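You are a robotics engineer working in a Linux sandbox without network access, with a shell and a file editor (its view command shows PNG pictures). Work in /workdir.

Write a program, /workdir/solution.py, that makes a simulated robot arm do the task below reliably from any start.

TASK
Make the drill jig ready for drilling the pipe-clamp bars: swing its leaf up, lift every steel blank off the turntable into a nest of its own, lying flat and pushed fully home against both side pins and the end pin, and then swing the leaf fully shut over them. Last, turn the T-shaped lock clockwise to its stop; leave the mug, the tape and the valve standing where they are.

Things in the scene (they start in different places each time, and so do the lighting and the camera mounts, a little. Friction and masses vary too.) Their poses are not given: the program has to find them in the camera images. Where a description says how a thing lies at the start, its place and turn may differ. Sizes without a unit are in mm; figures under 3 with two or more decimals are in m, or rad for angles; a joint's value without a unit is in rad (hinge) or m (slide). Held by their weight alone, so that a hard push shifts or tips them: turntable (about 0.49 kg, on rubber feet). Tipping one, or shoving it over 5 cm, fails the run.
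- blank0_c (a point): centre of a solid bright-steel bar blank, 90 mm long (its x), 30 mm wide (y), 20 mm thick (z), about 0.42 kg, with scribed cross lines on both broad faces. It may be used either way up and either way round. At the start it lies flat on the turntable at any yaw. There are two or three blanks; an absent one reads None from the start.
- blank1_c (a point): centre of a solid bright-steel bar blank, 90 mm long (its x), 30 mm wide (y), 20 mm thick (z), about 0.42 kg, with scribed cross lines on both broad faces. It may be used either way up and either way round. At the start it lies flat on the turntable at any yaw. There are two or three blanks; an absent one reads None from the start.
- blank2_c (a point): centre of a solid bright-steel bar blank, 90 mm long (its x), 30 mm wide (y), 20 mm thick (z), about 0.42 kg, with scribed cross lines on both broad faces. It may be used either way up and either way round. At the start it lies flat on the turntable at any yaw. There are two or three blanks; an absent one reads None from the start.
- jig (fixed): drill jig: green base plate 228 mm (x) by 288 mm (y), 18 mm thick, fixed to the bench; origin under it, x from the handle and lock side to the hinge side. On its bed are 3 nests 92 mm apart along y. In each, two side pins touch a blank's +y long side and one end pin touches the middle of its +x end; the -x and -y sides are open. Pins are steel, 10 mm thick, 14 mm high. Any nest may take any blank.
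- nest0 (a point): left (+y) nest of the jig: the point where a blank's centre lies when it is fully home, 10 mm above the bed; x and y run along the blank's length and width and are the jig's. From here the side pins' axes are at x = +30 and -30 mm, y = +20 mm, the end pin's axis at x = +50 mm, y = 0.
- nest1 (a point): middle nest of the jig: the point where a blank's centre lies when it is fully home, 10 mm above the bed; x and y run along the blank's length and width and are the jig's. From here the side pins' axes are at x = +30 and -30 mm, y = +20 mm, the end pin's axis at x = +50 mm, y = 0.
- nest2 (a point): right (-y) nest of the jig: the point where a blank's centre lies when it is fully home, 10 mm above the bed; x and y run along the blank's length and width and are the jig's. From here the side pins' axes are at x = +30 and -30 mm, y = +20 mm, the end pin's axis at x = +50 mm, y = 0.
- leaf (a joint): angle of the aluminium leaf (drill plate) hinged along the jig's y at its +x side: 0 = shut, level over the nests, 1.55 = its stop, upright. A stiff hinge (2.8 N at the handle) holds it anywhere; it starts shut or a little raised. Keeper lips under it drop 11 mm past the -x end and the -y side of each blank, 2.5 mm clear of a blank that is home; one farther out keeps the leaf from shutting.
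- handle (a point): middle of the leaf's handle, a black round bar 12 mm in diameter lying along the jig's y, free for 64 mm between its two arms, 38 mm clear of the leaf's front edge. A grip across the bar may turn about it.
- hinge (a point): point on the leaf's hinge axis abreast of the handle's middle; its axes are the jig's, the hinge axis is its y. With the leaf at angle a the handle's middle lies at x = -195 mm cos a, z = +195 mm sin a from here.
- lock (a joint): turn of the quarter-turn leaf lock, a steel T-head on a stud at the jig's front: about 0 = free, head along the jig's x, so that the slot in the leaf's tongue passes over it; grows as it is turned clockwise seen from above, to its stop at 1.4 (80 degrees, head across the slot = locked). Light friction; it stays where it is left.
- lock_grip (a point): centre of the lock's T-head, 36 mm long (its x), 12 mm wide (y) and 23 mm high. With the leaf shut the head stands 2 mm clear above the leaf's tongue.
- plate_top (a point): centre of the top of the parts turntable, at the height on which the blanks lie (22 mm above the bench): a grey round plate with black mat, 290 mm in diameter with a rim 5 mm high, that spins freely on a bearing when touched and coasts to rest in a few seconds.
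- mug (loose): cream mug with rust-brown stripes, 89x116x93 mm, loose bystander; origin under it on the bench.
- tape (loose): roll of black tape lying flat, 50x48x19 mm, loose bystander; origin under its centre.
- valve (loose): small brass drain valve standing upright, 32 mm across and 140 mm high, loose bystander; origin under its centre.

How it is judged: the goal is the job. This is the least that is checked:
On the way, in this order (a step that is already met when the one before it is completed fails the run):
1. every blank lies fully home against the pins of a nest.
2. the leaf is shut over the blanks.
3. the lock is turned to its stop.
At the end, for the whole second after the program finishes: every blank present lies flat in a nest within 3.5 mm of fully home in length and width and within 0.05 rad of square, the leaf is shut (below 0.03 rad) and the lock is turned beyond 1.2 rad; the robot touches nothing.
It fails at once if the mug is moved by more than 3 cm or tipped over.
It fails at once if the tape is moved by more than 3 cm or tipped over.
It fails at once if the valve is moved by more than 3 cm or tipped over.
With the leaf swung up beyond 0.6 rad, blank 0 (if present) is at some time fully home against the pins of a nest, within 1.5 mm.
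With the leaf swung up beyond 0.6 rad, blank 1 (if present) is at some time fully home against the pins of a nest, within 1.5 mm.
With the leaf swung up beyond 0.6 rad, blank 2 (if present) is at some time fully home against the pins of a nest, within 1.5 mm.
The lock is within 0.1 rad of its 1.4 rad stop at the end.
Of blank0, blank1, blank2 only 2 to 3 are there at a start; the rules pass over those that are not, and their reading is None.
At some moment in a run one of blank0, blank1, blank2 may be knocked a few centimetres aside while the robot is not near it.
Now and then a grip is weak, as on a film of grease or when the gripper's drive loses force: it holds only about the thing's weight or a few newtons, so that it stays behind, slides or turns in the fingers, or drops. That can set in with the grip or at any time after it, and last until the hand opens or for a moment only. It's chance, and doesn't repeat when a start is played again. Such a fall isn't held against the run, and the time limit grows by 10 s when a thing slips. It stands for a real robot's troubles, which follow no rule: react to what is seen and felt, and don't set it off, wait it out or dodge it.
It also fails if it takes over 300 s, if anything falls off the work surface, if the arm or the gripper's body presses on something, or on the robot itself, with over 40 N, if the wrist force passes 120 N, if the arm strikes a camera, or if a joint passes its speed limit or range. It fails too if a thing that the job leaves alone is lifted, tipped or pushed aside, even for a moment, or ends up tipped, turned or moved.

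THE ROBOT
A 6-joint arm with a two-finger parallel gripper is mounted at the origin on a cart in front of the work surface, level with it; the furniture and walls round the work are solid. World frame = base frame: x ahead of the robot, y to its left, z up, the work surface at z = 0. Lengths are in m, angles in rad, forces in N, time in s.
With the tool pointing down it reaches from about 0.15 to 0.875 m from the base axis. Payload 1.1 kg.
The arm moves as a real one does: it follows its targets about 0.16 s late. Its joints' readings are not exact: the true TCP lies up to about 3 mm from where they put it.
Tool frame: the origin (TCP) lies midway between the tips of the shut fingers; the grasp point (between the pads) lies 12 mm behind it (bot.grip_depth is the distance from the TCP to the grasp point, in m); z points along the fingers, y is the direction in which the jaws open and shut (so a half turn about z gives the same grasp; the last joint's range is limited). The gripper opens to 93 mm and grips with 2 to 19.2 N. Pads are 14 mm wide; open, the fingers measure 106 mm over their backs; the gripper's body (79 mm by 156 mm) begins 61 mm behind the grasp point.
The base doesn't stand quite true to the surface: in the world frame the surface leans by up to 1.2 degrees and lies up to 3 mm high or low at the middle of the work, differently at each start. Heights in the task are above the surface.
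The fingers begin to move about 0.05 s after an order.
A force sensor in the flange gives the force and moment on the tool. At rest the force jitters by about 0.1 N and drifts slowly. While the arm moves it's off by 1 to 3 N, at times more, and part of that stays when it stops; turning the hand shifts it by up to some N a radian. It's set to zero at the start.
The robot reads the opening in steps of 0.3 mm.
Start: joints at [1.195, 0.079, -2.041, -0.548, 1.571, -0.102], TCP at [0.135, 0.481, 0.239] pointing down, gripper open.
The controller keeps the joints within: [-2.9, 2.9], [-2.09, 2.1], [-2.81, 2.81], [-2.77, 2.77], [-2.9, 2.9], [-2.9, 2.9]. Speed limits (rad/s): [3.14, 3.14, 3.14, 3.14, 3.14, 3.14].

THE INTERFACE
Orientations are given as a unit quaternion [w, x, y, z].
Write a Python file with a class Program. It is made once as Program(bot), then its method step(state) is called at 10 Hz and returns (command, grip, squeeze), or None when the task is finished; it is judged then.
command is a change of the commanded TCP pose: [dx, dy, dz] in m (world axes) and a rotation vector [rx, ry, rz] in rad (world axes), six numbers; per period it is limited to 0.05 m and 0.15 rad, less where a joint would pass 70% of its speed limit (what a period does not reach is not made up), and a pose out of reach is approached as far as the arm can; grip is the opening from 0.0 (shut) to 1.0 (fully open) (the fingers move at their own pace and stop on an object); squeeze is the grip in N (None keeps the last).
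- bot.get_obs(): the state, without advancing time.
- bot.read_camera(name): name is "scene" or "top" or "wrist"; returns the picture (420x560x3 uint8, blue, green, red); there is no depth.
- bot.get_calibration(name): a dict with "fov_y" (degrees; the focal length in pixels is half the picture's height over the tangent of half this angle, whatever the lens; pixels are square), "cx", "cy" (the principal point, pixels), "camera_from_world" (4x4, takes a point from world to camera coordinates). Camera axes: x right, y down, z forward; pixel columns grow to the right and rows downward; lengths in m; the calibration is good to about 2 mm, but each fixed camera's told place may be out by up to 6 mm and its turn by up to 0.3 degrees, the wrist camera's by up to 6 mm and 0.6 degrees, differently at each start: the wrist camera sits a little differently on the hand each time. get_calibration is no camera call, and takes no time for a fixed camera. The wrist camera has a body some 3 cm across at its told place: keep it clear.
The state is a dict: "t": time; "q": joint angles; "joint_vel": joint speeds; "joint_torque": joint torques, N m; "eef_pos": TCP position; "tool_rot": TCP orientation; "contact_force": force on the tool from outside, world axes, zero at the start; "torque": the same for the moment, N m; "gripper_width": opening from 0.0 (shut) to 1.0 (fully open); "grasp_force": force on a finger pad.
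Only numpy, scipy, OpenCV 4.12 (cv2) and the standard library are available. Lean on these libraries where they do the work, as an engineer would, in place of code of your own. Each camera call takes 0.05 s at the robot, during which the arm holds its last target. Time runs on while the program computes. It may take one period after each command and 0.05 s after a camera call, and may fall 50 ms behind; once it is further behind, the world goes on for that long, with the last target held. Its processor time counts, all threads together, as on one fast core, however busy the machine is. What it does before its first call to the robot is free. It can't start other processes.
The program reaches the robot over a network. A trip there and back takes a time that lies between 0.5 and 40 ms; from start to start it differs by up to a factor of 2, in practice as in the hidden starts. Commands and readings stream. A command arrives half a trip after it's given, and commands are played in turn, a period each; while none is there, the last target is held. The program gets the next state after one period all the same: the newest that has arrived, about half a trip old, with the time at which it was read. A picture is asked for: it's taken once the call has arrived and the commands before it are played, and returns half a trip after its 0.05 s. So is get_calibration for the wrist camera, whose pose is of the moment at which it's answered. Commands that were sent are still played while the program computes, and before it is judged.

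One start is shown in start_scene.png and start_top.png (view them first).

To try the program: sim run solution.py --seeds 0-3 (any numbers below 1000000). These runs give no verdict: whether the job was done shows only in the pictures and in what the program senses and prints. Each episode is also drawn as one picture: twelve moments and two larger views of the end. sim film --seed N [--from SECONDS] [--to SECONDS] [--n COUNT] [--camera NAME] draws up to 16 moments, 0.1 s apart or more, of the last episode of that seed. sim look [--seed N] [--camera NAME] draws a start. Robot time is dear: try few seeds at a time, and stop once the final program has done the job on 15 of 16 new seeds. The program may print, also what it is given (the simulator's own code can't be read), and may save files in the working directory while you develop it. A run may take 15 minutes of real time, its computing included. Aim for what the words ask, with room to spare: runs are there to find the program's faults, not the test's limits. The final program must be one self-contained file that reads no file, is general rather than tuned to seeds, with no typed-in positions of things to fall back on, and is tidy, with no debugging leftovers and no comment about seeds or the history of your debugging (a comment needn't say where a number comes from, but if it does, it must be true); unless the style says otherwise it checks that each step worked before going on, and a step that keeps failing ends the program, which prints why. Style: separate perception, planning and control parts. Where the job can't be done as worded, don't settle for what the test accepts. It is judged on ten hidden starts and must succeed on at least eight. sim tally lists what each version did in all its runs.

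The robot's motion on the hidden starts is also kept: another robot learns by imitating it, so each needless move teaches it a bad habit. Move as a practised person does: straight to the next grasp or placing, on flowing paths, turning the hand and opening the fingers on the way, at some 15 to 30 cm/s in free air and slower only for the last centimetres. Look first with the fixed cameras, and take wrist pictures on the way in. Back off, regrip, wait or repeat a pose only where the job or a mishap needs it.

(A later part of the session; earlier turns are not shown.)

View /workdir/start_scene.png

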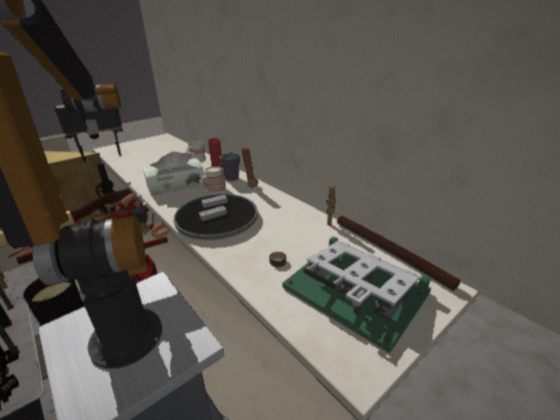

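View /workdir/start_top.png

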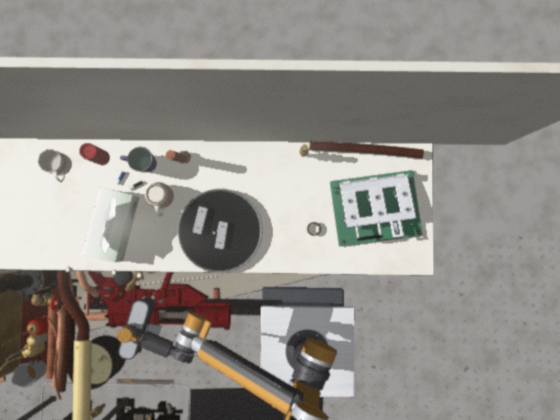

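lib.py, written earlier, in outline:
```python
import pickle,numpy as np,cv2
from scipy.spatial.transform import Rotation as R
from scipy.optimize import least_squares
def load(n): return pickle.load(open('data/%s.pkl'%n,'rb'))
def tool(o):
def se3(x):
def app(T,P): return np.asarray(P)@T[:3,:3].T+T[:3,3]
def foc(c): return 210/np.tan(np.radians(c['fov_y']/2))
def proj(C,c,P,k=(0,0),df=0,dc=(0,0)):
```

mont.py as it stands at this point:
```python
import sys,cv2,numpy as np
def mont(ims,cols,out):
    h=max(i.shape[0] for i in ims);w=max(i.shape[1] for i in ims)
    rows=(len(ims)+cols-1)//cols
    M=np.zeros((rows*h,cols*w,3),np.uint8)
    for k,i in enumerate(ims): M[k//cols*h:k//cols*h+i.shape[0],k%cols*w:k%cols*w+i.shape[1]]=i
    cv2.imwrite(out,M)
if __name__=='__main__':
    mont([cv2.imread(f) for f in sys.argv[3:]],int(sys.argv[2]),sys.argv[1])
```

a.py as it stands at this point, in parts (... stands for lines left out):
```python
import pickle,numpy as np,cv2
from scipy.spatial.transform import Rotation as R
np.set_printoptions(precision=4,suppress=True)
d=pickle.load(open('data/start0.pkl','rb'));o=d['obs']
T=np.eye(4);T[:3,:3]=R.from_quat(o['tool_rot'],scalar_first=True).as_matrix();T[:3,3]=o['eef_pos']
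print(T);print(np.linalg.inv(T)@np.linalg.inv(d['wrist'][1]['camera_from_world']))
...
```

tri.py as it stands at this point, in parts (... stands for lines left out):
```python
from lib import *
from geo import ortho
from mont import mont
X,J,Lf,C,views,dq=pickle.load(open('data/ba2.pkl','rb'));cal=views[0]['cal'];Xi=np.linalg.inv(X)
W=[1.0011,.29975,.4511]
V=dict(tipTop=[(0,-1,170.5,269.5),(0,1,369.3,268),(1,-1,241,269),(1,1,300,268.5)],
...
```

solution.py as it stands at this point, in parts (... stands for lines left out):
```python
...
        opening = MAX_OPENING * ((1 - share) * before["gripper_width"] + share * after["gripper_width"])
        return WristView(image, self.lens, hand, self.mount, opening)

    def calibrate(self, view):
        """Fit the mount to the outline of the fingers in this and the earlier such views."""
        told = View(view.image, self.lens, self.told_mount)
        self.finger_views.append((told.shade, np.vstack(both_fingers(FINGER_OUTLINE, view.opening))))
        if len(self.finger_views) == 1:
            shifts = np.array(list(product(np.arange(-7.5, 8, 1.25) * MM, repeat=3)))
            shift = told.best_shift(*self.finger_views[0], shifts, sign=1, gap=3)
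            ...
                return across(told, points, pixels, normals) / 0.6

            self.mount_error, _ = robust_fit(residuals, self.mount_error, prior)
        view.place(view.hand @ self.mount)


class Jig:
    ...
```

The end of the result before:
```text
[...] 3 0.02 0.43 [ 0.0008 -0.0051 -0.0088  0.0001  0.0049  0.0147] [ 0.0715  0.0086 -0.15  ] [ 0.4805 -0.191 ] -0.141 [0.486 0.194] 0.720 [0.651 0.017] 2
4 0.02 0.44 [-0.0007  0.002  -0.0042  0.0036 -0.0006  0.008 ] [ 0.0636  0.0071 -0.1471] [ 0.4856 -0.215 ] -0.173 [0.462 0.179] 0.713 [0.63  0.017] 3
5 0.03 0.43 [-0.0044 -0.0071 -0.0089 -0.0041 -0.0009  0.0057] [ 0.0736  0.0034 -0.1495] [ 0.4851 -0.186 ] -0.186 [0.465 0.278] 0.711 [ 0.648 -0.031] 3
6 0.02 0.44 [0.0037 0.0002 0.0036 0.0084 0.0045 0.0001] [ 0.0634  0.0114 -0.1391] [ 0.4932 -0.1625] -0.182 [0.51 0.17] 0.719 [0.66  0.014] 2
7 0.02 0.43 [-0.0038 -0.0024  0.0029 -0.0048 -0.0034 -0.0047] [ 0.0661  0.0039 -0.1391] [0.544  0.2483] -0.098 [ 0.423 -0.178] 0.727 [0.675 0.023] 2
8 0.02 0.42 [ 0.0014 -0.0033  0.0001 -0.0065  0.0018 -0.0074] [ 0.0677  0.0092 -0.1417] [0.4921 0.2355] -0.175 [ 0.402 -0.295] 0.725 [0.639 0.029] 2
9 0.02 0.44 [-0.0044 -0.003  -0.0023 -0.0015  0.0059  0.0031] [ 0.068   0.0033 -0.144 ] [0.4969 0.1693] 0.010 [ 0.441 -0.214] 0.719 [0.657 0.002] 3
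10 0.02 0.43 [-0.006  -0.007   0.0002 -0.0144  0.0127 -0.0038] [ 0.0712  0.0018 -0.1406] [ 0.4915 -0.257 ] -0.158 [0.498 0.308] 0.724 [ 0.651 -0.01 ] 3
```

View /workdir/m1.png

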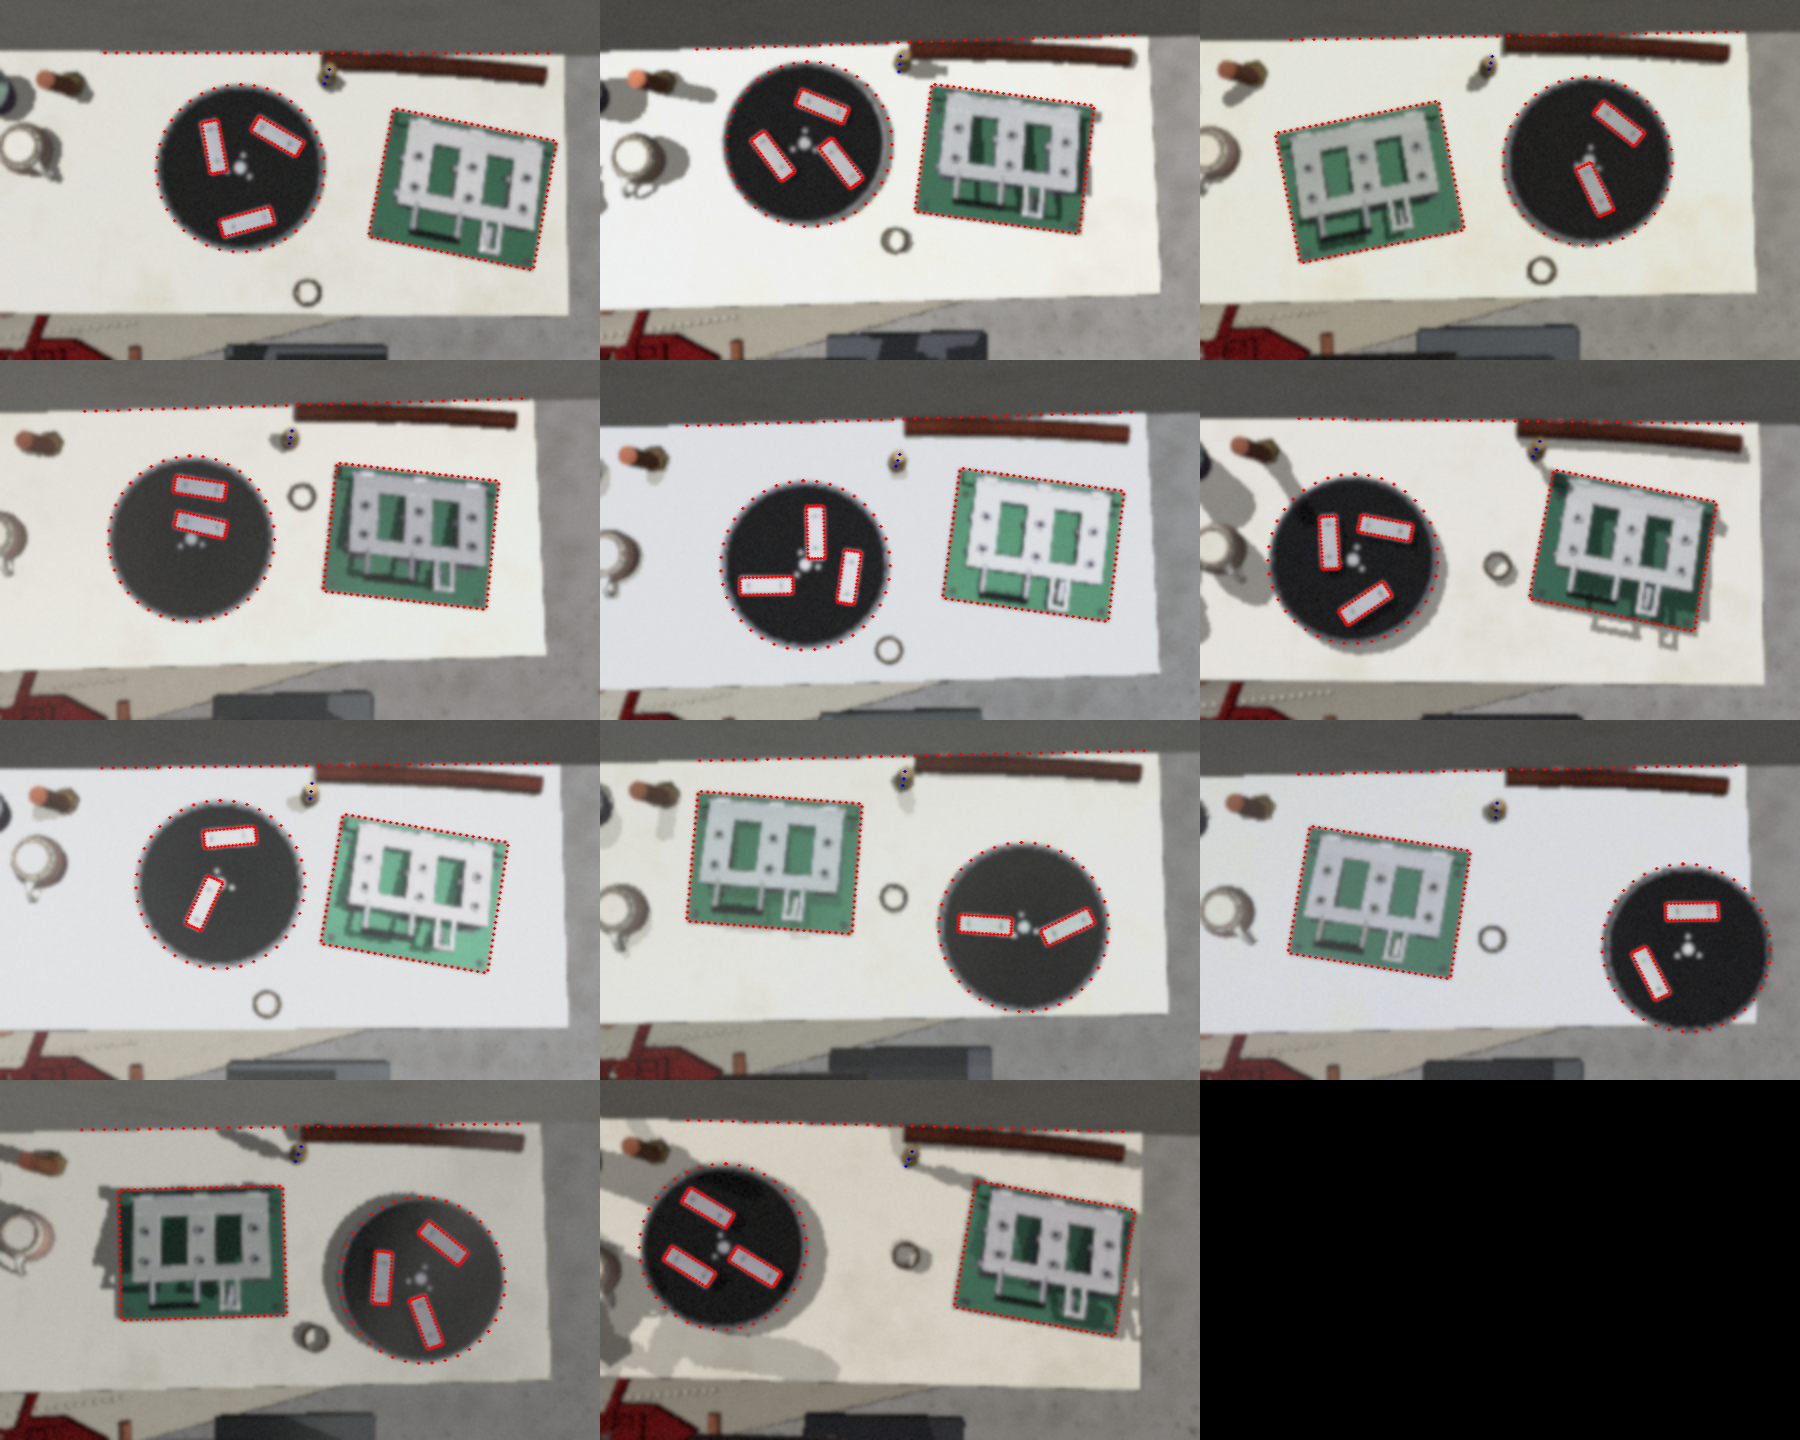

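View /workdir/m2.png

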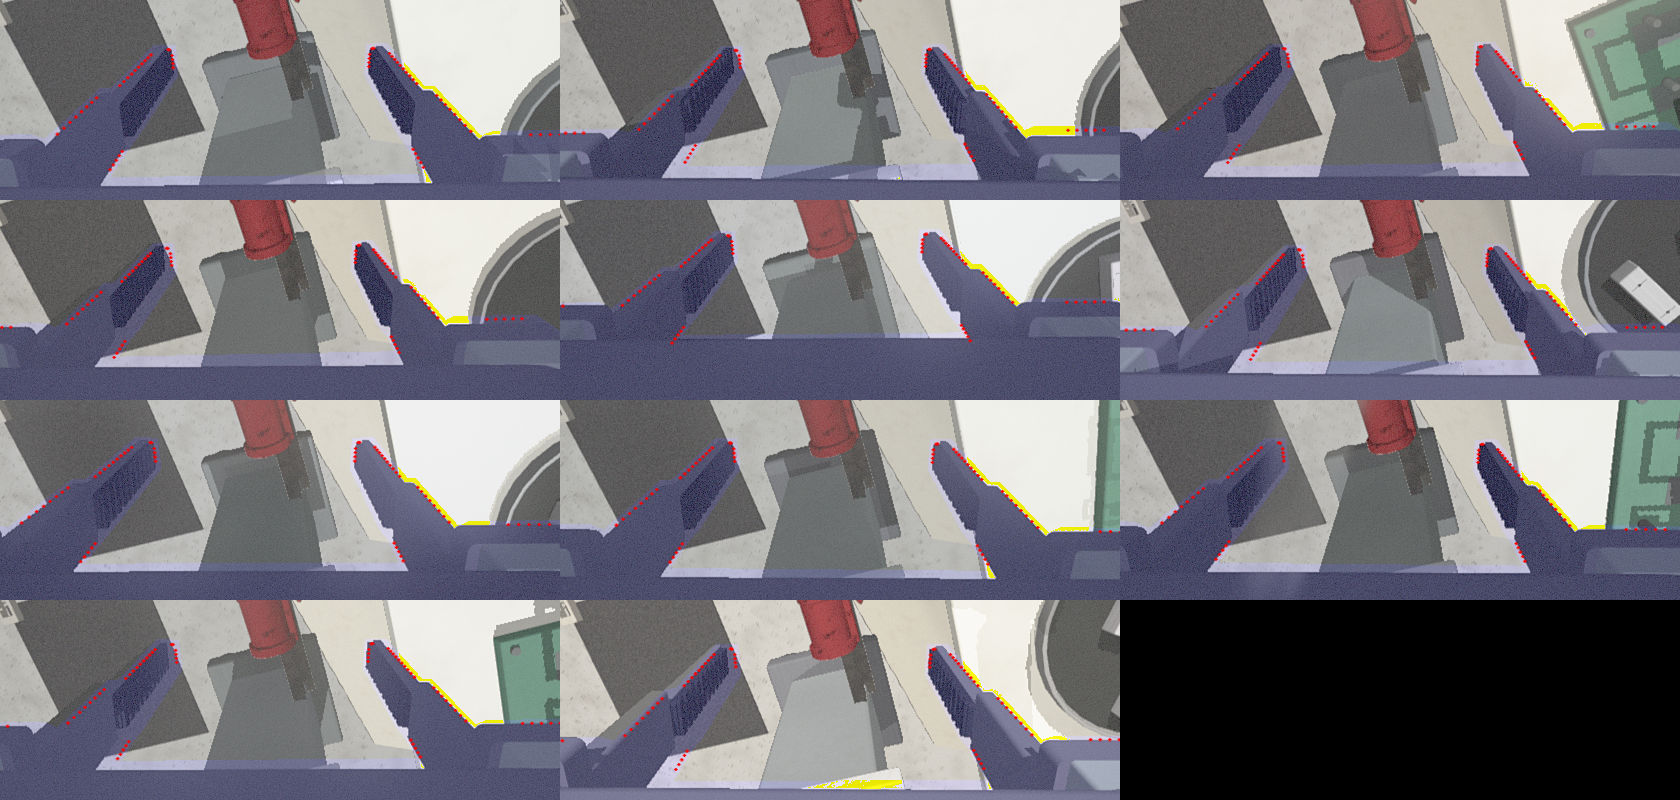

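```bash
cd /workdir; python3 - <<'E'
s=open('solution.py').read()
a=s.index("    def calibrate(self, view):");b=s.index("        if len(self.finger_views) == 1")
s=s[:a]+'''    def calibrate(self, views):
        """Fit the mount to the fingers' outline in views of one opening, and in those given before.

        The fingers are dark, so the brightest of the views at each pixel shows them best.
        """
        told = View(np.max([view.image for view in views], axis=0), self.lens, self.told_mount)
        self.finger_views.append((told.shade, np.vstack(both_fingers(FINGER_OUTLINE, views[-1].opening))))
'''+s[b:]
s=s.replace("        view.place(view.hand @ self.mount)\n","        views[-1].place(views[-1].hand @ self.mount)\n")
s+='''

class Blank:
    """A blank's last known frame, and the nest in which it was seen home, if any."""

    def __init__(self, place, nest=None):
        self.place, self.nest = place, nest


class Scene:
    """All that is known of the work, kept up to date from wrist views."""

    def __init__(self, layout):
        self.jig = Jig(layout.jig)
        self.table, self.wall, self.valve = layout.table, layout.wall, layout.valve
        self.blanks = [Blank(place) for place in layout.blanks]
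        self.count = len(self.blanks)

    @property
    def loose(self):
        return [blank for blank in self.blanks if blank.nest is None]

    @property
    def loaded(self):
        return not self.loose and len(self.blanks) >= self.count

    def nearest(self, place, within):
        near = [blank for blank in self.blanks if distance(blank.place, place) < within]
        return min(near, key=lambda blank: distance(blank.place, place), default=None)

    def observe(self, view):
        """Update the jig and the blanks from a view taken with an empty hand; returns the blanks seen."""
        places = find_blanks(view, self.jig, highest=0.085)
        jig_seen = self.jig.observe(view, places + [blank.place for blank in self.blanks])
        seen = []
        for place in places:
            known = self.nearest(place, 15 * MM)
            was_home = known.nest if known and distance(known.place, place) < 5 * MM else None
            seen.append(Blank(place, self._nest_holding(view, place, was_home) if jig_seen else was_home))
            if known:
                self.blanks.remove(known)
        unseen = [blank for blank in self.blanks if not self._would_show(view, blank)]
        self.count = min(max(self.count, len(seen) + sum(blank.nest is not None for blank in unseen)), len(NESTS))
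        unseen.sort(key=lambda blank: (blank.nest is None, -np.linalg.norm(blank.place[:3, 3] - view.origin)))
        self.blanks = seen + unseen[:max(self.count - len(seen), 0)]
        return seen

    def _would_show(self, view, blank):
        """Whether a blank that is missing from a view must have gone from where it was."""
        marks = apply(blank.place, BLANK_MARKS)
        if blank.nest is not None and view.match_dots(marks, 4)[0].any():
            return False
        close = np.linalg.norm(marks - view.origin, axis=1).max() < 0.33
        around = (marks[:, None] + 10 * MM * np.array([(1, 0, 0), (-1, 0, 0), (0, 1, 0), (0, -1, 0)])).reshape(-1, 3)
        return close and view.sees(around, self.jig.leaf_boxes()).all()

    def pin_gaps(self, view, place):
        """The nearest nest, and the gaps between a blank lying on the bed and that nest's three pins."""
        index = int(np.argmin([distance(self.jig.nest(k), place) for k in range(len(NESTS))]))
        local = relative(self.jig.nest(index), place)
        centre, eye = local[:3, 3], apply(np.linalg.inv(self.jig.nest(index)), view.origin)
        if abs(centre[2]) > 5 * MM:
            return index, np.full(3, np.inf)
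        sight = centre + BLANK_HALF[2] * UP - eye
        centre = centre - sight * centre[2] / sight[2]  # the bed gives the height better than the picture
        skew = 30 * MM * np.sin(wrap(heading(local), np.pi))
        return index, -np.array([centre[0], centre[1] + skew, centre[1] - skew])

    def _nest_holding(self, view, place, was_home):
        index, gaps = self.pin_gaps(view, place)
        allowed = 2.0 * MM if was_home == index else 1.0 * MM  # later views are from farther off
        return index if np.all((gaps < allowed) & (gaps > -2.5 * MM)) else None


# ======================================================================================
# PLANNING
# ======================================================================================

FLIP = Rotation.from_rotvec((np.pi, 0, 0))
JOINT_LIMITS = np.array([2.9, 2.09, 2.81, 2.77, 2.9, 2.9])
SHOULDER_HEIGHT, UPPER_ARM, FOREARM, WRIST_LINK, SIDE_OFFSET, TOOL_LENGTH = 0.2402, 0.3953, 0.373, 0.148, 0.0512, 0.2012

BLANK_LEAN = 0.25  # the hand leans back so that its camera clears the raised leaf
BLANK_GRIP = np.array([2.0, 0.0, -3.0]) * MM  # the TCP in a gripped blank's frame
LEAF_UP, LEAF_SHUT = 1.53, 0.025


def rotations(poses):
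    poses = np.asarray(poses)
    return Rotation.from_rotvec(poses[..., [4, 5, 5]] * (1, 1, 0)) * Rotation.from_rotvec(poses[..., 3:4] * UP) * FLIP


def pose_of(hand):
    axis = np.cross(-UP, hand[:3, 2])
    lean = unit(axis) * np.arctan2(np.linalg.norm(axis), -hand[2, 2])
    return np.r_[hand[:3, 3], heading(frame(rotvec=-lean) @ hand), lean[:2]]


def hand_at(base, point, yaw=0.0, lean=0.0):
    """The hand pointing down at a point of `base`, its fingers swung by `lean` toward that frame's x."""
    return base @ frame(point, (0, -lean, 0)) @ frame(rotvec=yaw * UP) @ frame(rotvec=(np.pi, 0, 0))


def shifted(pose, offset):
    return pose + np.r_[offset, 0, 0, 0]


def solve_arm(poses):
    """Joint angles (elbow up) for poses, and the wrist's centre, the fourth joint and the elbow."""
    turns = rotations(poses).as_matrix()
    wrist = poses[:, :3] - TOOL_LENGTH * turns[:, :, 2]
    radius = np.maximum(np.hypot(wrist[:, 0], wrist[:, 1]), 1.01 * SIDE_OFFSET)
    q1 = np.arctan2(wrist[:, 1], wrist[:, 0]) - np.arcsin(SIDE_OFFSET / radius)
    ahead = np.c_[np.cos(q1), np.sin(q1), 0 * q1]
    left = np.cross(UP, ahead)
    pitch = np.arctan2(-turns[:, 2, 2], -np.sum(turns[:, :, 2] * ahead, axis=1))
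    link = np.sin(pitch)[:, None] * ahead + np.cos(pitch)[:, None] * UP
    q5 = np.arccos(np.clip(-np.sum(turns[:, :, 2] * left, axis=1), -1, 1))
    q6 = np.arctan2(-np.sum(turns[:, :, 1] * link, axis=1), np.sum(turns[:, :, 0] * link, axis=1))
    fourth = wrist - WRIST_LINK * link
    out, rise = np.sum(fourth * ahead, axis=1), fourth[:, 2] - SHOULDER_HEIGHT
    q3 = -np.arccos(np.clip((out ** 2 + rise ** 2 - UPPER_ARM ** 2 - FOREARM ** 2) / (2 * UPPER_ARM * FOREARM), -1, 1))
    q2 = np.arctan2(out, rise) + np.arctan2(FOREARM * np.sin(q3), UPPER_ARM + FOREARM * np.cos(q3))
    elbow = UPPER_ARM * np.sin(q2)[:, None] * ahead + (SHOULDER_HEIGHT + UPPER_ARM * np.cos(q2))[:, None] * UP
    return np.c_[q1, q2, q3, pitch - q2 + q3, q5, q6], wrist, fourth, elbow


def box_distance(points, box, half):
    beyond = np.abs((points - box[:3, 3]) @ box[:3, :3]) - half
    return np.linalg.norm(np.maximum(beyond, 0), axis=-1) + np.minimum(beyond.max(axis=-1), 0)


def spline(controls, count=120):
    controls = np.array(controls)
    degree = min(2, len(controls) - 1)
    knots = np.r_[[0] * degree, np.linspace(0, 1, len(controls) - degree + 1), [1] * degree]
    return BSpline(knots, controls, degree)(np.linspace(0, 1, count))


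class Planner:
    """Chooses grips and paths that keep the robot clear of the scene."""

    MARGIN = 8 * MM
    BODY = np.vstack([rectangle((0, 0, z), 39.5 * MM, 78 * MM, 4, 8)[:, 0] for z in (-72.5 * MM, -120 * MM)]
                     + [np.array(list(product((39.5, -39.5), (78, -78), (-72.5, -120)))) * MM])
    FINGER = np.array(list(product((-7, 0, 7), (0, 7), (0, -15)))) * MM
    HELD = np.array(list(product((-45, -15, 15, 45), (-15, 15), (10,)))) * MM

    def __init__(self, scene, cameras):
        self.scene, self.cameras = scene, cameras

    def _tall_distance(self, points):
        """Distance to the wall, the valve and the leaf."""
        scene = self.scene
        boxes = [(frame((*scene.valve, VALVE_HALF[2])), VALVE_HALF), *scene.jig.leaf_boxes()]
        return np.min([scene.wall - points[..., 0]] + [box_distance(points, *box) for box in boxes], axis=0)

    def arm_clearance(self, poses):
        """For each pose, the room left round the gripper's body, the camera and the arm's links."""
        joints, wrist, fourth, elbow = solve_arm(poses)
        hand = poses[:, None, :3] + np.vstack([self.BODY, self.cameras.mount[:3, 3]]) @ rotations(poses).inv().as_matrix()
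        links = np.stack([wrist, (wrist + fourth) / 2, fourth, 0.8 * fourth + 0.2 * elbow], axis=1)
        radii = np.r_[np.zeros(len(self.BODY)), 0.018, 0.04, 0.04, 0.06, 0.05]
        points = np.concatenate([hand, links], axis=1)
        room = np.min(np.minimum(self._tall_distance(points), points[..., 2] - 0.05) - radii, axis=1)
        from_base = np.hypot(fourth[:, 0], fourth[:, 1]) - 0.13
        from_limits = 0.2 * np.min(JOINT_LIMITS - 0.03 - np.abs(joints), axis=1)
        return np.min([room, from_base, from_limits], axis=0)

    def _tip_clearance(self, poses, opening, holding):
        """For each pose in free air, the room left round the fingers and what they hold."""
        tips = np.vstack(both_fingers(self.FINGER, opening))
        if holding:
            tips = np.vstack([tips, apply(frame((0, 0, -3 * MM), (0, -BLANK_LEAN, 0)), self.HELD)])
        points = poses[:, None, :3] + tips @ rotations(poses).inv().as_matrix()
        jig = self.scene.jig
        low = np.minimum(jig.height(points) - 0.048, box_distance(points, *jig.lock_box()))
        return np.min(np.minimum(self._tall_distance(points), low), axis=1)

    def route(self, start, velocity, goal, leave, arrive, opening, holding=False):
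        """A smooth path that leaves along one offset, arrives along another, and is clear in between."""
        head = [start] + [start + 0.15 * velocity] * bool(np.abs(velocity).max() > 0.01)
        if np.any(leave):
            head += [shifted(head[-1], 0.5 * leave), shifted(head[-1], leave)]
        offset = head[-1] - goal
        drop = offset[:3] @ unit(arrive)
        if np.linalg.norm(offset[:3] - drop * unit(arrive)) < 0.35 * drop and np.abs(offset[3:]).max() < 0.3:
            return spline(head + [shifted(goal, share * drop * unit(arrive)) for share in (0.7, 0.35)] + [goal])
        tail = [shifted(goal, arrive), shifted(goal, 0.5 * arrive), goal]
        first, last = head[-1], tail[0]
        inward = -unit(np.r_[(first + last)[:2], 0])
        detours = sorted(product((0, 0.03, 0.06, 0.1, 0.15, -0.05, -0.1), (0, 0.025, 0.06, 0.12)),
                         key=lambda detour: np.hypot(*detour))
        ends = self.arm_clearance(np.array([start, goal])).min()
        best_room, best = -np.inf, None
        for back, up in detours:
            vias = [shifted(first + share * (last - first), back * inward + up * UP) for share in (0.3, 0.7)]
            path = spline(head + vias + tail)
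            poses = path[::3]
            free = ((np.linalg.norm(poses[:, :3] - start[:3], axis=1) > 0.8 * max(np.linalg.norm(leave), 0.03))
                    & (np.linalg.norm(poses[:, :3] - goal[:3], axis=1) > 0.8 * np.linalg.norm(arrive)))
            room = self.arm_clearance(poses).min() + max(self.MARGIN - ends + MM, 0)
            if free.any():
                room = min(room, self._tip_clearance(poses[free], opening, holding).min())
            if room > self.MARGIN:
                return path
            if room > best_room:
                best_room, best = room, path
        if best_room < 0:
            raise Failure("there is no clear path for the arm")
        return best

    def handle_grip(self, angle):
        """Across the bar, leaning back more as the leaf rises so that the hand keeps off the wall."""
        jig = self.scene.jig
        bar = apply(frame(HINGE, (0, angle, 0)), HANDLE)
        lean = 0.15 + 0.4 * np.clip(angle / LEAF_UP, 0, 1) ** 3
        return pose_of(hand_at(jig.base, bar, np.pi / 2, lean) @ frame((0, 0, 14 * MM)))

    def leaf_angle(self, hand):
        """The leaf's angle while this hand holds its handle."""
        bar = apply(relative(self.scene.jig.base, hand), (0, 0, -14 * MM)) - HINGE
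        return np.arctan2(bar[2], -bar[0])

    def lock_grip(self, turn):
        return pose_of(hand_at(self.scene.jig.base, LOCK - 4 * MM * UP, -turn))

    def blank_grip(self, place, yaw, along=0.0):
        """Level across a blank, from the end that is nearer to `yaw`, `along` from its middle."""
        base = self.scene.jig.base
        local = relative(base, place)
        wanted = yaw - heading(base)
        level = base @ frame(local[:3, 3], (wanted + wrap(heading(local) - wanted, np.pi)) * UP)
        return pose_of(hand_at(level, BLANK_GRIP + (along, 0, 0), lean=BLANK_LEAN))

    def grip_options(self, blank, start):
        """(cost, room, pose, along, opening) for each way of gripping a blank."""
        jig = self.scene.jig
        boxes = [(other.place, BLANK_HALF) for other in self.scene.blanks if other is not blank]
        boxes += [jig.lock_box(), *jig.pin_boxes()]
        ways = list(product((0, np.pi), (0, 10 * MM, -10 * MM)))
        poses = np.array([self.blank_grip(blank.place, heading(blank.place) + flip, along) for flip, along in ways])
        hovers = np.array([shifted(pose, 0.05 * UP) for pose in poses])
        rooms = np.minimum(self.arm_clearance(poses), self.arm_clearance(hovers))
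        options = []
        for opening in (52 * MM, 40 * MM):
            tips = poses[:, None, :3] + np.vstack(both_fingers(self.FINGER, opening)) @ rotations(poses).inv().as_matrix()
            gaps = np.min([box_distance(tips, *box) for box in boxes], axis=(0, 2))
            for pose, (_, along), room, gap in zip(poses, ways, rooms, gaps):
                turning = abs(pose[3] - start[3]) + abs(pose[3] - heading(jig.base))
                cost = (np.linalg.norm(pose[:3] - start[:3]) + 0.1 * turning + 30 * abs(along) - 8 * opening
                        + 100 * max(self.MARGIN - room, 0) + 200 * max(5 * MM - gap, 0))
                options.append((cost, min(room, gap + 2 * MM), pose, along, opening))
        return options

    def next_pick(self, start):
        """The loose blank to take next, those astray in the jig first, and how; None if none can be reached."""
        choices = [(cost - (distance(blank.place, self.scene.jig.base) < 0.17), blank, pose, along, opening)
                   for blank in self.scene.loose
                   for cost, room, pose, along, opening in self.grip_options(blank, start) if room > 2 * MM]
        return min(choices, key=lambda choice: choice[0])[1:] if choices else None

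    def next_nest(self, picked):
        """A free nest: the one the blank lay at, else the middle one last, as from there all are in view."""
        scene = self.scene
        nests = [scene.jig.nest(index) for index in range(len(NESTS))]
        far, middle, near = sorted(range(len(NESTS)), key=lambda k: -np.linalg.norm(nests[k][:2, 3] - scene.table))
        order = [far, near, middle] if scene.count > 2 else [near, middle, far]
        order.sort(key=lambda k: distance(nests[k], picked) > 0.04)
        footprint = np.vstack([BLANK_OUTLINE[:, 0], both_fingers(self.FINGER, 46 * MM)[1]])
        for index in order:
            points = apply(nests[index], footprint)
            if all(box_distance(points, blank.place, BLANK_HALF).min() > 6 * MM for blank in scene.blanks):
                return index
        raise Failure("no nest is free")

    def nest_grip(self, index, in_hand):
        """The pose that brings a held blank home, as level as the hand's lean allows."""
        along = in_hand[:3, 0] * np.sign(in_hand[0, 0])
        lean = np.arctan2(along[2], along[0])
        lean = BLANK_LEAN if abs(lean - BLANK_LEAN) < 0.04 else np.clip(lean, 0.2, 0.45)
        hand = hand_at(self.scene.jig.nest(index) @ frame(rotvec=np.arcsin(along[1]) * UP), (0, 0, 0), lean=lean)
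        return pose_of(hand @ frame(-in_hand[:3, 3]))

    def lookout(self, point):
        """A pose from which the wrist camera sees the bench round a point."""
        yaw = np.arctan2(point[1], point[0])
        base = frame((point[0], point[1], 0), yaw * UP)
        poses = np.array([pose_of(hand_at(base, (-back, 0, 0.15), lean=BLANK_LEAN))
                          for back in (0.02, 0.06, 0.1, 0.15, -0.03, -0.08)])
        return poses[np.argmax(np.minimum(self.arm_clearance(poses), 2 * self.MARGIN))]


# ======================================================================================
# CONTROL
# ======================================================================================

class Arm:
    """Follows paths. The methods that take time are generators of one command per period."""

    SPEED, TURN_RATE, JOINT_RATE, ACCELERATION = 0.27, 1.35, 1.8, 0.7
    WEIGHTS = np.array([1, 1, 1, 0.12, 0.12, 0.12])  # what a radian counts as in a path's length

    def __init__(self, state):
        self.state = state
        self.pose = pose_of(self.hand)
        self.velocity = np.zeros(6)
        self.opening, self.squeeze = MAX_OPENING, 10.0
        self.follow(np.array([self.pose, self.pose]))

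    @property
    def hand(self):
        return hand_frame(self.state)

    @property
    def width(self):
        return self.state["gripper_width"] * MAX_OPENING

    @property
    def force(self):
        return np.array(self.state["contact_force"])

    @property
    def left(self):
        """Length of the path still to go."""
        return self.lengths[-1] - np.interp(self.clock, self.times, self.lengths)

    def follow(self, path, speed=SPEED, arrival=0.03):
        """Time a path within the speed limits, going on from the present speed; slow at the end."""
        steps = np.diff(path, axis=0)
        lengths = np.maximum(np.linalg.norm(steps * self.WEIGHTS, axis=1), 1e-9)
        self.lengths = np.r_[0, np.cumsum(lengths)]
        shortest = np.max([np.linalg.norm(steps[:, :3], axis=1) / speed,
                           np.linalg.norm(steps[:, 3:], axis=1) / self.TURN_RATE,
                           np.abs(np.diff(solve_arm(path)[0], axis=0)).max(axis=1) / self.JOINT_RATE], axis=0)
        limits = np.r_[np.linalg.norm(self.velocity * self.WEIGHTS), lengths / np.maximum(shortest, 1e-9)]
        bends = np.linalg.norm(np.diff(unit(steps * self.WEIGHTS), axis=0), axis=1) / lengths[1:]
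        limits[1:-1] = np.minimum(limits[1:-1], np.maximum(np.sqrt(1.5 / np.maximum(bends, 1e-9)), 0.05))
        limits = np.minimum(limits, arrival + 2.8 * (self.lengths[-1] - self.lengths))
        gained = 2 * self.ACCELERATION * self.lengths
        squares = np.minimum.accumulate(limits ** 2 - gained) + gained
        squares = np.minimum.accumulate((squares + gained)[::-1])[::-1] - gained
        speeds = np.sqrt(np.maximum(squares, 1e-8))
        self.times = np.r_[0, np.cumsum(2 * lengths / (speeds[1:] + speeds[:-1]))]
        self.path, self.clock, self.limits = path, 0.0, (speed, arrival)

    def retarget(self, goal):
        """Bend the rest of the path smoothly to a nearby goal."""
        done = self.lengths[-1] - self.left
        shares = np.linspace(0, 1, 80)
        marks = done + shares * self.left
        rest = np.column_stack([np.interp(marks, self.lengths, column) for column in self.path.T])
        blend = np.clip(shares / 0.65, 0, 1)
        self.follow(rest + np.outer(blend ** 2 * (3 - 2 * blend), goal - rest[-1]), *self.limits)

    def command(self, pose):
        turn = (rotations(pose) * rotations(self.pose).inv()).as_rotvec()
        change = np.r_[pose[:3] - self.pose[:3], turn]
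        self.velocity, self.pose = (pose - self.pose) / PERIOD, pose
        yield change, float(self.opening / MAX_OPENING), float(self.squeeze)

    def tick(self, offset=(0, 0, 0)):
        self.clock += PERIOD
        pose = np.array([np.interp(self.clock, self.times, column) for column in self.path.T])
        yield from self.command(shifted(pose, offset))

    def run(self, left=0.0, unless=lambda: False):
        """Go on until no more than `left` remains; False if `unless` came true first."""
        while self.left > left + 1e-6:
            if unless():
                return False
            yield from self.tick()
        return not unless()

    def hold(self, periods=1):
        for _ in range(periods):
            yield from self.command(self.pose)

    def catch_up(self):
        """Wait for the lagging arm to reach the commanded pose."""
        for _ in range(3):
            if np.linalg.norm(self.state["eef_pos"] - self.pose[:3]) < 2.5 * MM:
                return
            yield from self.hold()

    def brake(self):
        yield from self.command(self.pose + 0.5 * PERIOD * self.velocity)
        yield from self.hold()

    def back_out(self, offset):
        """Give up the path and move by an offset from where the hand really is."""
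        yield from self.command(self.pose + np.clip(pose_of(self.hand) - self.pose, -0.02, 0.02))
        self.velocity = np.zeros(6)
        self.follow(spline([self.pose, shifted(self.pose, offset)]), arrival=0.1)
        yield from self.run()

    def grip(self, squeeze):
        """Shut the fingers; returns the width at which they stop."""
        self.opening, self.squeeze = 0.0, squeeze
        yield from self.hold(2)
        for _ in range(8):
            before = self.width
            if self.state["grasp_force"] > 0.8 * squeeze:
                break
            yield from self.hold()
            if abs(self.width - before) < 0.5 * MM:
                break
        return self.width

    def release(self, opening):
        self.opening = opening
        yield from self.hold(2)
        for _ in range(6):
            if self.width > opening - 0.012:
                break
            yield from self.hold()

    def press(self, axes, lead, wanted, zero):
        """Push along three axes (the rows) until each meets its wanted force; True if they all did.

        `lead` is how far each may be expected to go; up to there the push is brisk.
        """
        gains = np.array([0.05, 0.09, 0.07]) * MM
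        start, travel, steady = self.pose, np.zeros(3), 0
        for _ in range(25):
            pressing = -axes @ (self.force - zero)
            steady = steady + 1 if np.all(pressing > 0.75 * wanted) else 0
            if steady == 2:
                return True
            brisk = np.where(pressing < wanted, np.minimum(lead - travel, lead / 3), -np.inf)
            step = np.maximum(np.clip(gains * (wanted - pressing), -1.5 * MM, MM), np.where(brisk > 0, brisk, -np.inf))
            travel = np.minimum(travel + step, lead + 6 * MM)
            yield from self.command(shifted(start, travel @ axes))
            if self.width < BLANK_HALF[1]:
                break
        return False


# ======================================================================================
# TASK
# ======================================================================================

class Program:
    TRIES = 4

    def __init__(self, bot):
        self.bot = bot
        self.steps = self.work()
        self.arm = None

    def step(self, state):
        if self.arm:
            self.arm.state = state
        try:
            return next(self.steps, None)
        except Failure as failure:
            print(f"Stopped: {failure}.")
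            return None

    def work(self):
        self.cameras = Cameras(self.bot)
        self.scene = Scene(Layout(self.cameras.fixed("top"), self.cameras.fixed("scene")))
        self.planner = Planner(self.scene, self.cameras)
        self.arm = Arm(self.bot.get_obs())
        self.leave = np.zeros(3)  # the way by which the hand gets clear of what it last let go
        for _ in range(self.TRIES):
            if self.scene.jig.leaf < LEAF_UP - 0.08:
                yield from self.swing_leaf(opening=True)
            yield from self.load()
            if (yield from self.shut_leaf()):
                yield from self.turn_lock()
                return
        raise Failure("the leaf does not shut over the blanks")

    # ---- moving and looking

    def travel(self, goal, arrive, holding=False):
        arm = self.arm
        width = max(arm.opening, 2 * BLANK_HALF[1])
        arm.follow(self.planner.route(arm.pose, arm.velocity, goal, self.leave, arrive, width, holding))
        self.leave = np.zeros(3)

    def picture(self):
        """A wrist view on the move; a command goes out before the view is worked on."""
        view = self.cameras.wrist()
        yield from self.arm.tick()
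        return view

    def look(self):
        view = yield from self.picture()
        return self.scene.observe(view)

    # ---- the leaf

    def reach_handle(self, closing):
        """Bring the open fingers round the handle; False if a blank was seen astray before shutting."""
        arm, jig = self.arm, self.scene.jig
        goal = self.planner.handle_grip(jig.leaf)
        self.travel(goal, rotations(goal).apply((0, 0, -0.065)))
        doubt = 0.25
        if not jig.seen_closely:
            yield from self.first_look()
            doubt = 0.3
        arm.opening = 44 * MM
        if closing and jig.leaf > 1.2 and arm.left > 0.2:
            yield from arm.run(0.22)
            yield from self.look()
            if not self.scene.loaded:
                return False
        yield from arm.run(0.1)
        view = yield from self.picture()
        if len(self.cameras.finger_views) == 1:
            self.cameras.calibrate([view])
        jig.observe(view, [blank.place for blank in self.scene.blanks], (jig.leaf - doubt, jig.leaf + doubt))
        if not jig.seen_closely:
            raise Failure("the wrist camera does not show the jig")
        arm.retarget(self.planner.handle_grip(jig.leaf))
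        yield from arm.run()
        yield from arm.catch_up()
        return True

    def first_look(self):
        """On the first approach, calibrate the wrist camera and find the jig and its leaf."""
        arm, views = self.arm, []
        for left in (min(arm.left - 0.1, 0.45), 0.2):
            yield from arm.run(left)
            views.append((yield from self.picture()))
        self.cameras.calibrate(views)
        arm.opening = 44 * MM
        self.scene.jig.observe(views[-1], [], (0.0, 0.5))
        arm.retarget(self.planner.handle_grip(self.scene.jig.leaf))

    def swing_leaf(self, opening):
        """Take the leaf by its handle to one end of its swing; False if the blanks must be seen to first."""
        arm = self.arm
        for _ in range(self.TRIES):
            if not (yield from self.reach_handle(closing=not opening)):
                return False
            held = abs((yield from arm.grip(8.0)) - HANDLE_WIDTH) < 4 * MM
            if held:
                held = yield from self.pull_handle(LEAF_UP if opening else -0.035)
            yield from arm.release(44 * MM)
            self.leave = rotations(arm.pose).apply((0, 0, -0.045 if opening else -0.07))
            if held:
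                return True
            print("The handle slipped from the fingers.")
        raise Failure("the handle cannot be held")

    def pull_handle(self, target):
        """Lead the gripped handle round the hinge, yielding along the leaf; True if it came along."""
        arm, jig, planner = self.arm, self.scene.jig, self.planner
        arc = np.array([planner.handle_grip(angle) for angle in np.linspace(jig.leaf, target, 30)])
        arm.follow(spline(arc), speed=0.2)
        zero, slack = arm.force, 0.0
        while arm.left > 0:
            if arm.width < HANDLE_WIDTH / 2:
                yield from arm.brake()
                return False
            if arm.width < HANDLE_WIDTH + 8 * MM:
                jig.leaf = max(planner.leaf_angle(arm.hand), 0.0)
            outward, _, opening = jig.leaf_frame()[:3, :3].T * [[-1], [1], [1]]
            push = (arm.force - zero) @ outward
            slack = np.clip(slack + 0.06 * MM * (push - np.clip(push, -5, 5)), -6 * MM, 6 * MM)
            if target < 0 and jig.leaf < 0.15 and (arm.force - zero) @ opening > 10:
                break
            yield from arm.tick(slack * outward)
        yield from arm.hold(2)
        if abs(arm.width - HANDLE_WIDTH) > 6 * MM:
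            return False
        jig.leaf = max(planner.leaf_angle(arm.hand), 0.0)
        return True

    def shut_leaf(self):
        """Shut the leaf and head for the lock, checking on the way; False if it would not shut."""
        arm, jig = self.arm, self.scene.jig
        for _ in range(2):
            if not (yield from self.swing_leaf(opening=False)):
                return False
            self.travel(self.planner.lock_grip(0.0), 0.05 * UP)
            yield from arm.run(0.065)
            arm.opening = 36 * MM
            jig.observe((yield from self.picture()), [], (0.0, 0.3))
            if jig.leaf < LEAF_SHUT:
                return True
            print(f"The leaf is still {jig.leaf:.2f} rad open.")
            yield from arm.brake()
            self.leave = 0.03 * UP
        return False

    # ---- the blanks

    def load(self):
        """Seat every blank that is not known to be home."""
        scene = self.scene
        last_seen = scene.table
        for _ in range(4 * len(NESTS)):
            if not scene.loose and not scene.loaded:
                yield from self.search(last_seen)
            if scene.loaded:
                return
            picked = yield from self.pick()
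            if picked is not None:
                yield from self.place(picked)
            last_seen = self.arm.pose[:2]
        if not scene.loaded:
            raise Failure("the blanks cannot all be seated")

    def search(self, first):
        """Look for a missing blank where it may have fallen or been knocked to."""
        scene, arm = self.scene, self.arm
        jig = scene.jig.base[:2, 3]
        arm.opening = MAX_OPENING
        for point in (first, (jig + scene.table) / 2, jig, scene.table, jig - (0.12, 0)):
            self.travel(self.planner.lookout(point), 0.01 * UP)
            yield from arm.run()
            yield from self.look()
            if scene.loose or scene.loaded:
                return
        raise Failure("a blank is missing, or does not lie on a broad face")

    def pick(self):
        """Grip the next blank; returns its frame, or None if the plan has to be made anew."""
        arm, scene, planner = self.arm, self.scene, self.planner
        choice = planner.next_pick(arm.pose)
        if choice is None:
            raise Failure("no blank can be gripped without a collision")
        blank, goal, along, arm.opening = choice
        self.travel(goal, 0.085 * UP)
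        for left, allowed in ((0.2, 0.025), (0.095, 0.008)):
            if arm.left < left - 0.06 and left > 0.1:
                continue
            yield from arm.run(left)
            seen = yield from self.look()
            found = scene.nearest(blank.place, allowed if blank in seen or left > 0.1 else 0.015)
            if found is None or found.nest is not None or (found not in seen and left < 0.1):
                if left < 0.1:
                    yield from arm.brake()
                    if found not in seen and found is not None and found.nest is None:
                        scene.blanks.remove(found)
                return None
            blank = found
            goal = planner.blank_grip(blank.place, goal[3], along)
            arm.retarget(goal)
        yield from arm.run(0.035)
        zero = arm.force
        if not (yield from arm.run(unless=lambda: (arm.force - zero)[2] > 8)):
            print("A finger landed on something.")
            yield from arm.back_out(0.07 * UP)
            return None
        yield from arm.catch_up()
        if abs((yield from arm.grip(19.2)) - 2 * BLANK_HALF[1]) > 4 * MM:
            print("The fingers did not close squarely on the blank.")
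            yield from arm.release(52 * MM)
            yield from arm.back_out(0.07 * UP)
            return None
        scene.blanks.remove(blank)
        self.leave = 0.06 * UP
        return blank.place

    def place(self, picked):
        """Carry the gripped blank to a nest, push it home, let go and look how it lies."""
        arm, jig, planner = self.arm, self.scene.jig, self.planner
        index = planner.next_nest(picked)
        standoff = np.array([4, 4, 1.5]) * MM
        in_hand = relative(arm.hand, picked)
        in_hand[1, 3] = 0.0

        def axes():
            return jig.base[:3, :3].T * [[1], [1], [-1]]

        def goal():
            return shifted(planner.nest_grip(index, in_hand), -standoff @ axes())

        def dropped():
            return arm.width < 1.2 * BLANK_HALF[1]

        self.travel(goal(), 0.065 * UP, holding=True)
        held = yield from arm.run(0.085, unless=dropped)
        if held:
            view = yield from self.picture()
            seen = [place for place in find_blanks(view, jig, 0.25) if distance(place, view.hand) < 0.04]
            place = seen[0] if seen else fit_blank(view, view.hand @ in_hand)
            if place is not None:
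                in_hand = relative(view.hand, place)
            jig.observe(view, [view.hand @ in_hand] + [blank.place for blank in self.scene.blanks])
            arm.retarget(goal())
            held = yield from arm.run(0.012, unless=dropped)
        if held:
            zero = arm.force
            if (yield from arm.run(unless=lambda: (arm.force - zero)[2] > 12)):
                yield from arm.press(axes(), standoff + np.array([1, 2, 0.5]) * MM, np.array([7.0, 7.0, 3.5]), zero)
            self.scene.blanks.append(Blank(jig.nest(index)))
        else:
            print("The blank fell from the fingers.")
            yield from arm.brake()
        yield from arm.release(52 * MM)
        rise = rotations(arm.pose).apply((0, 0, -1)) * max(0.15 - arm.pose[2], 0.01)
        arm.follow(spline([arm.pose, shifted(arm.pose, rise)]), speed=0.17, arrival=0.17)
        yield from arm.run(0.075 if held else 0.0)
        yield from self.look()
        yield from arm.tick()

    # ---- the lock

    def turn_lock(self):
        """Turn the T-head to its stop. It follows the hand as long as the jaws stay shut flat on it."""
        arm, planner = self.arm, self.planner
        turn = 0.0
        arm.retarget(planner.lock_grip(turn))
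        for _ in range(self.TRIES):
            yield from arm.run()
            yield from arm.catch_up()
            width = yield from arm.grip(15.0)
            if abs(width - 2 * LOCK_HALF[1]) < 2 * MM:
                arm.follow(spline([arm.pose, planner.lock_grip(LOCK_STOP + 0.05)]))
                followed = yield from arm.run(unless=lambda: abs(arm.width - width) > 2.5 * MM)
                yield from arm.hold(2)
                if followed and abs(arm.width - width) < 1.3 * MM:
                    yield from arm.release(36 * MM)
                    arm.follow(spline([arm.pose, shifted(arm.pose, 0.07 * UP)]), arrival=0.1)
                    yield from arm.run()
                    return
            print("The lock did not follow the fingers.")
            lag = np.clip((arm.width - 2 * LOCK_HALF[1]) / (14 * MM), 0, 1.2)
            turn = np.clip(heading(self.scene.jig.base) - arm.pose[3] - lag, 0, LOCK_STOP)
            yield from arm.release(50 * MM)
            arm.follow(spline([arm.pose, planner.lock_grip(turn)]))
        raise Failure("the lock cannot be turned")
'''
open('solution.py','w').write(s)
E
cat > t1.py <<'E'
from lib import *
import solution as S,time
from mont import mont
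l0,p0=load('survey0');l1,p1=load('survey1')
poses=np.array([S.pose_of(tool(l)) for l in l0]);q=np.array([l['q'] for l in l0]);print('ik',np.abs(S.solve_arm(poses)[0]-q).max(0))
class Bot:
    def __init__(s,d):s.d=d
    def get_obs(s):return s.d['obs']
    def get_calibration(s,n):return s.d[n][1]
    def read_camera(s,n):return s.d[n][0]
b=Bot(pickle.load(open('data/start0.pkl','rb')));c=S.Cameras(b)
W=lambda p:S.WristView(p['im'],c.lens,tool(p['st']),c.mount,p['st']['gripper_width']*.093)
c.calibrate([W(p0[2]),W(p0[8])]);print(c.mount);c.calibrate([W(p1[6])]);print(c.mount)
sc=S.Scene(S.Layout(c.fixed('top'),c.fixed('scene')));j=sc.jig
X,J,Lf,C,views,dq=pickle.load(open('data/ba2.pkl','rb'));J=J@se3([.003,0,0,0,0,0])
for k,p in enumerate(views):
    if k==12:j.leaf=1.52
    if k==21:j.leaf=.2
    v=W(p);v.place(np.linalg.inv(C[k]));t=time.time();bl=S.find_blanks(v,j,.25);t1=time.time()
    ok=j.observe(v,bl,(0,.5) if j.leaf<1 else None);t2=time.time();E=np.linalg.inv(J)@j.base
    print(k,ok,'%.3f %.3f'%(t1-t,t2-t1),(E[:3,3]*1e3).round(2),R.from_matrix(E[:3,:3]).as_rotvec(),'%.3f'%j.leaf,len(v.dots))
    for x in bl:
        E=np.linalg.inv(J)@x;print('      ',(E[:3,3]*1e3).round(1),R.from_matrix(E[:3,:3]).as_euler('ZYX'),(sc.pin_gaps(v,x)[1]*1e3).round(2))
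E
python3 t1.py
```

```text
ik [0.0004 0.9332 0.1151 2.5438 0.0003 1.3041]
[[-0.0044 -0.9687 -0.2483  0.0683]
 [ 1.     -0.006   0.0054  0.0042]
 [-0.0067 -0.2483  0.9687 -0.1404]
 [ 0.      0.      0.      1.    ]]
[[-0.0031 -0.9686 -0.2486  0.0684]
 [ 1.     -0.0051  0.0073  0.0038]
 [-0.0083 -0.2486  0.9686 -0.1404]
 [ 0.      0.      0.      1.    ]]
0 True 0.057 0.019 [0.34 8.82 0.66] [-0.013  -0.0005  0.0011] 0.250 62
       [ 23.  331.7  33.3] [ 1.1783  0.2377 -0.0078] [inf inf inf]
       [-16.3 432.9  38.7] [ 0.4254  0.1195 -0.0012] [inf inf inf]
       [-130.1  352.5   32.7] [-1.1035  0.0662  0.002 ] [inf inf inf]
1 False 0.052 0.003 [0.34 8.82 0.66] [-0.013  -0.0005  0.0011] 0.250 45
       [-15.7 434.1  35. ] [ 0.4139  0.1061 -0.0066] [inf inf inf]
       [ 23.2 331.8  31.9] [1.2183 0.0204 0.0081] [inf inf inf]
       [-130.5  350.9   29.8] [ 2.0265 -0.0942  0.0103] [inf inf inf]
2 False 0.031 0.003 [0.34 8.82 0.66] [-0.013  -0.0005  0.0011] 0.250 29
       [ 22.8 331.7  32.8] [-1.9202 -0.0289 -0.0098] [inf inf inf]
       [-15.3 429.3  42.3] [ 0.4664  0.1419 -0.1027] [inf inf inf]
       [-131.4  351.8   29.1] [-1.1357  0.1588 -0.0126] [ 133.42 -224.09 -278.5 ]
3 True 0.025 0.012 [ 0.04  6.09 -2.6 ] [-0.0071  0.0038 -0.0009] 0.222 46
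4 False 0.045 0.003 [ 0.04  6.09 -2.6 ] [-0.0071  0.0038 -0.0009] 0.200 51
5 True 0.040 0.015 [-0.03 -0.06 -0.32] [-0.0006 -0.0004 -0.0004] 0.250 48
6 True 0.046 0.010 [-2.18 -0.01 -0.51] [-0.0001 -0.0004 -0.0006] 0.269 45
7 False 0.043 0.003 [-2.18 -0.01 -0.51] [-0.0001 -0.0004 -0.0006] 0.280 55
       [-35.9  94.6 219.2] [-1.2408 -0.0139  0.0534] [inf inf inf]
8 True 0.035 0.010 [-0.18 -0.06 -0.77] [ 0.0006 -0.0014 -0.    ] 0.257 55
9 True 0.041 0.012 [-0.03 -0.35 -0.09] [-0.0007 -0.0029  0.0004] 0.252 41
10 True 0.045 0.012 [ 0.01 -0.11 -0.39] [-0.0005 -0.0035 -0.0007] 0.254 55
11 True 0.038 0.010 [ 0.03  0.04 -0.27] [ 0.0015 -0.0019 -0.    ] 0.250 34
12 True 0.007 0.009 [ 0.32 -0.05 -0.23] [ 0.0011 -0.0022 -0.0003] 1.520 35
13 True 0.025 0.009 [ 0.26 -0.04 -0.08] [ 0.0007 -0.0021  0.0001] 1.520 37
14 True 0.027 0.009 [-0.13 -0.05  0.1 ] [ 0.0006 -0.0025 -0.0002] 1.520 29
15 True 0.029 0.008 [ 0.04 -0.16  0.2 ] [ 0.0028 -0.0019  0.0003] 1.520 37
16 True 0.031 0.008 [ 0.17 -0.02  0.17] [-0.0004 -0.0014 -0.    ] 1.520 56
17 True 0.045 0.009 [ 0.09 -0.09  0.41] [-0.0008 -0.001  -0.0003] 1.520 53
       [-18.4  87.5 115.1] [0.0119 0.0461 0.0085] [inf inf inf]
18 True 0.049 0.008 [ 0.08 -0.1   0.32] [-0.0005 -0.0004 -0.0002] 1.520 55
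       [-4.1 86.5 55.9] [ 0.0101  0.0344 -0.0098] [inf inf inf]
19 True 0.045 0.008 [ 0.18 -0.15  0.46] [-0.0016  0.0002  0.0003] 1.520 40
       [ 2.3 91.8 29.2] [ 0.0056  0.0397 -0.014 ] [-1.92 -0.05  0.27]
20 True 0.046 0.008 [ 0.03 -0.1   0.46] [-0.0008  0.0006 -0.0001] 1.520 55
       [-0.1 91.7 27. ] [ 0.0005  0.1064 -0.0084] [0.11 0.19 0.23]
21 False 0.052 0.003 [ 0.03 -0.1   0.46] [-0.0008  0.0006 -0.0001] 0.240 42
```

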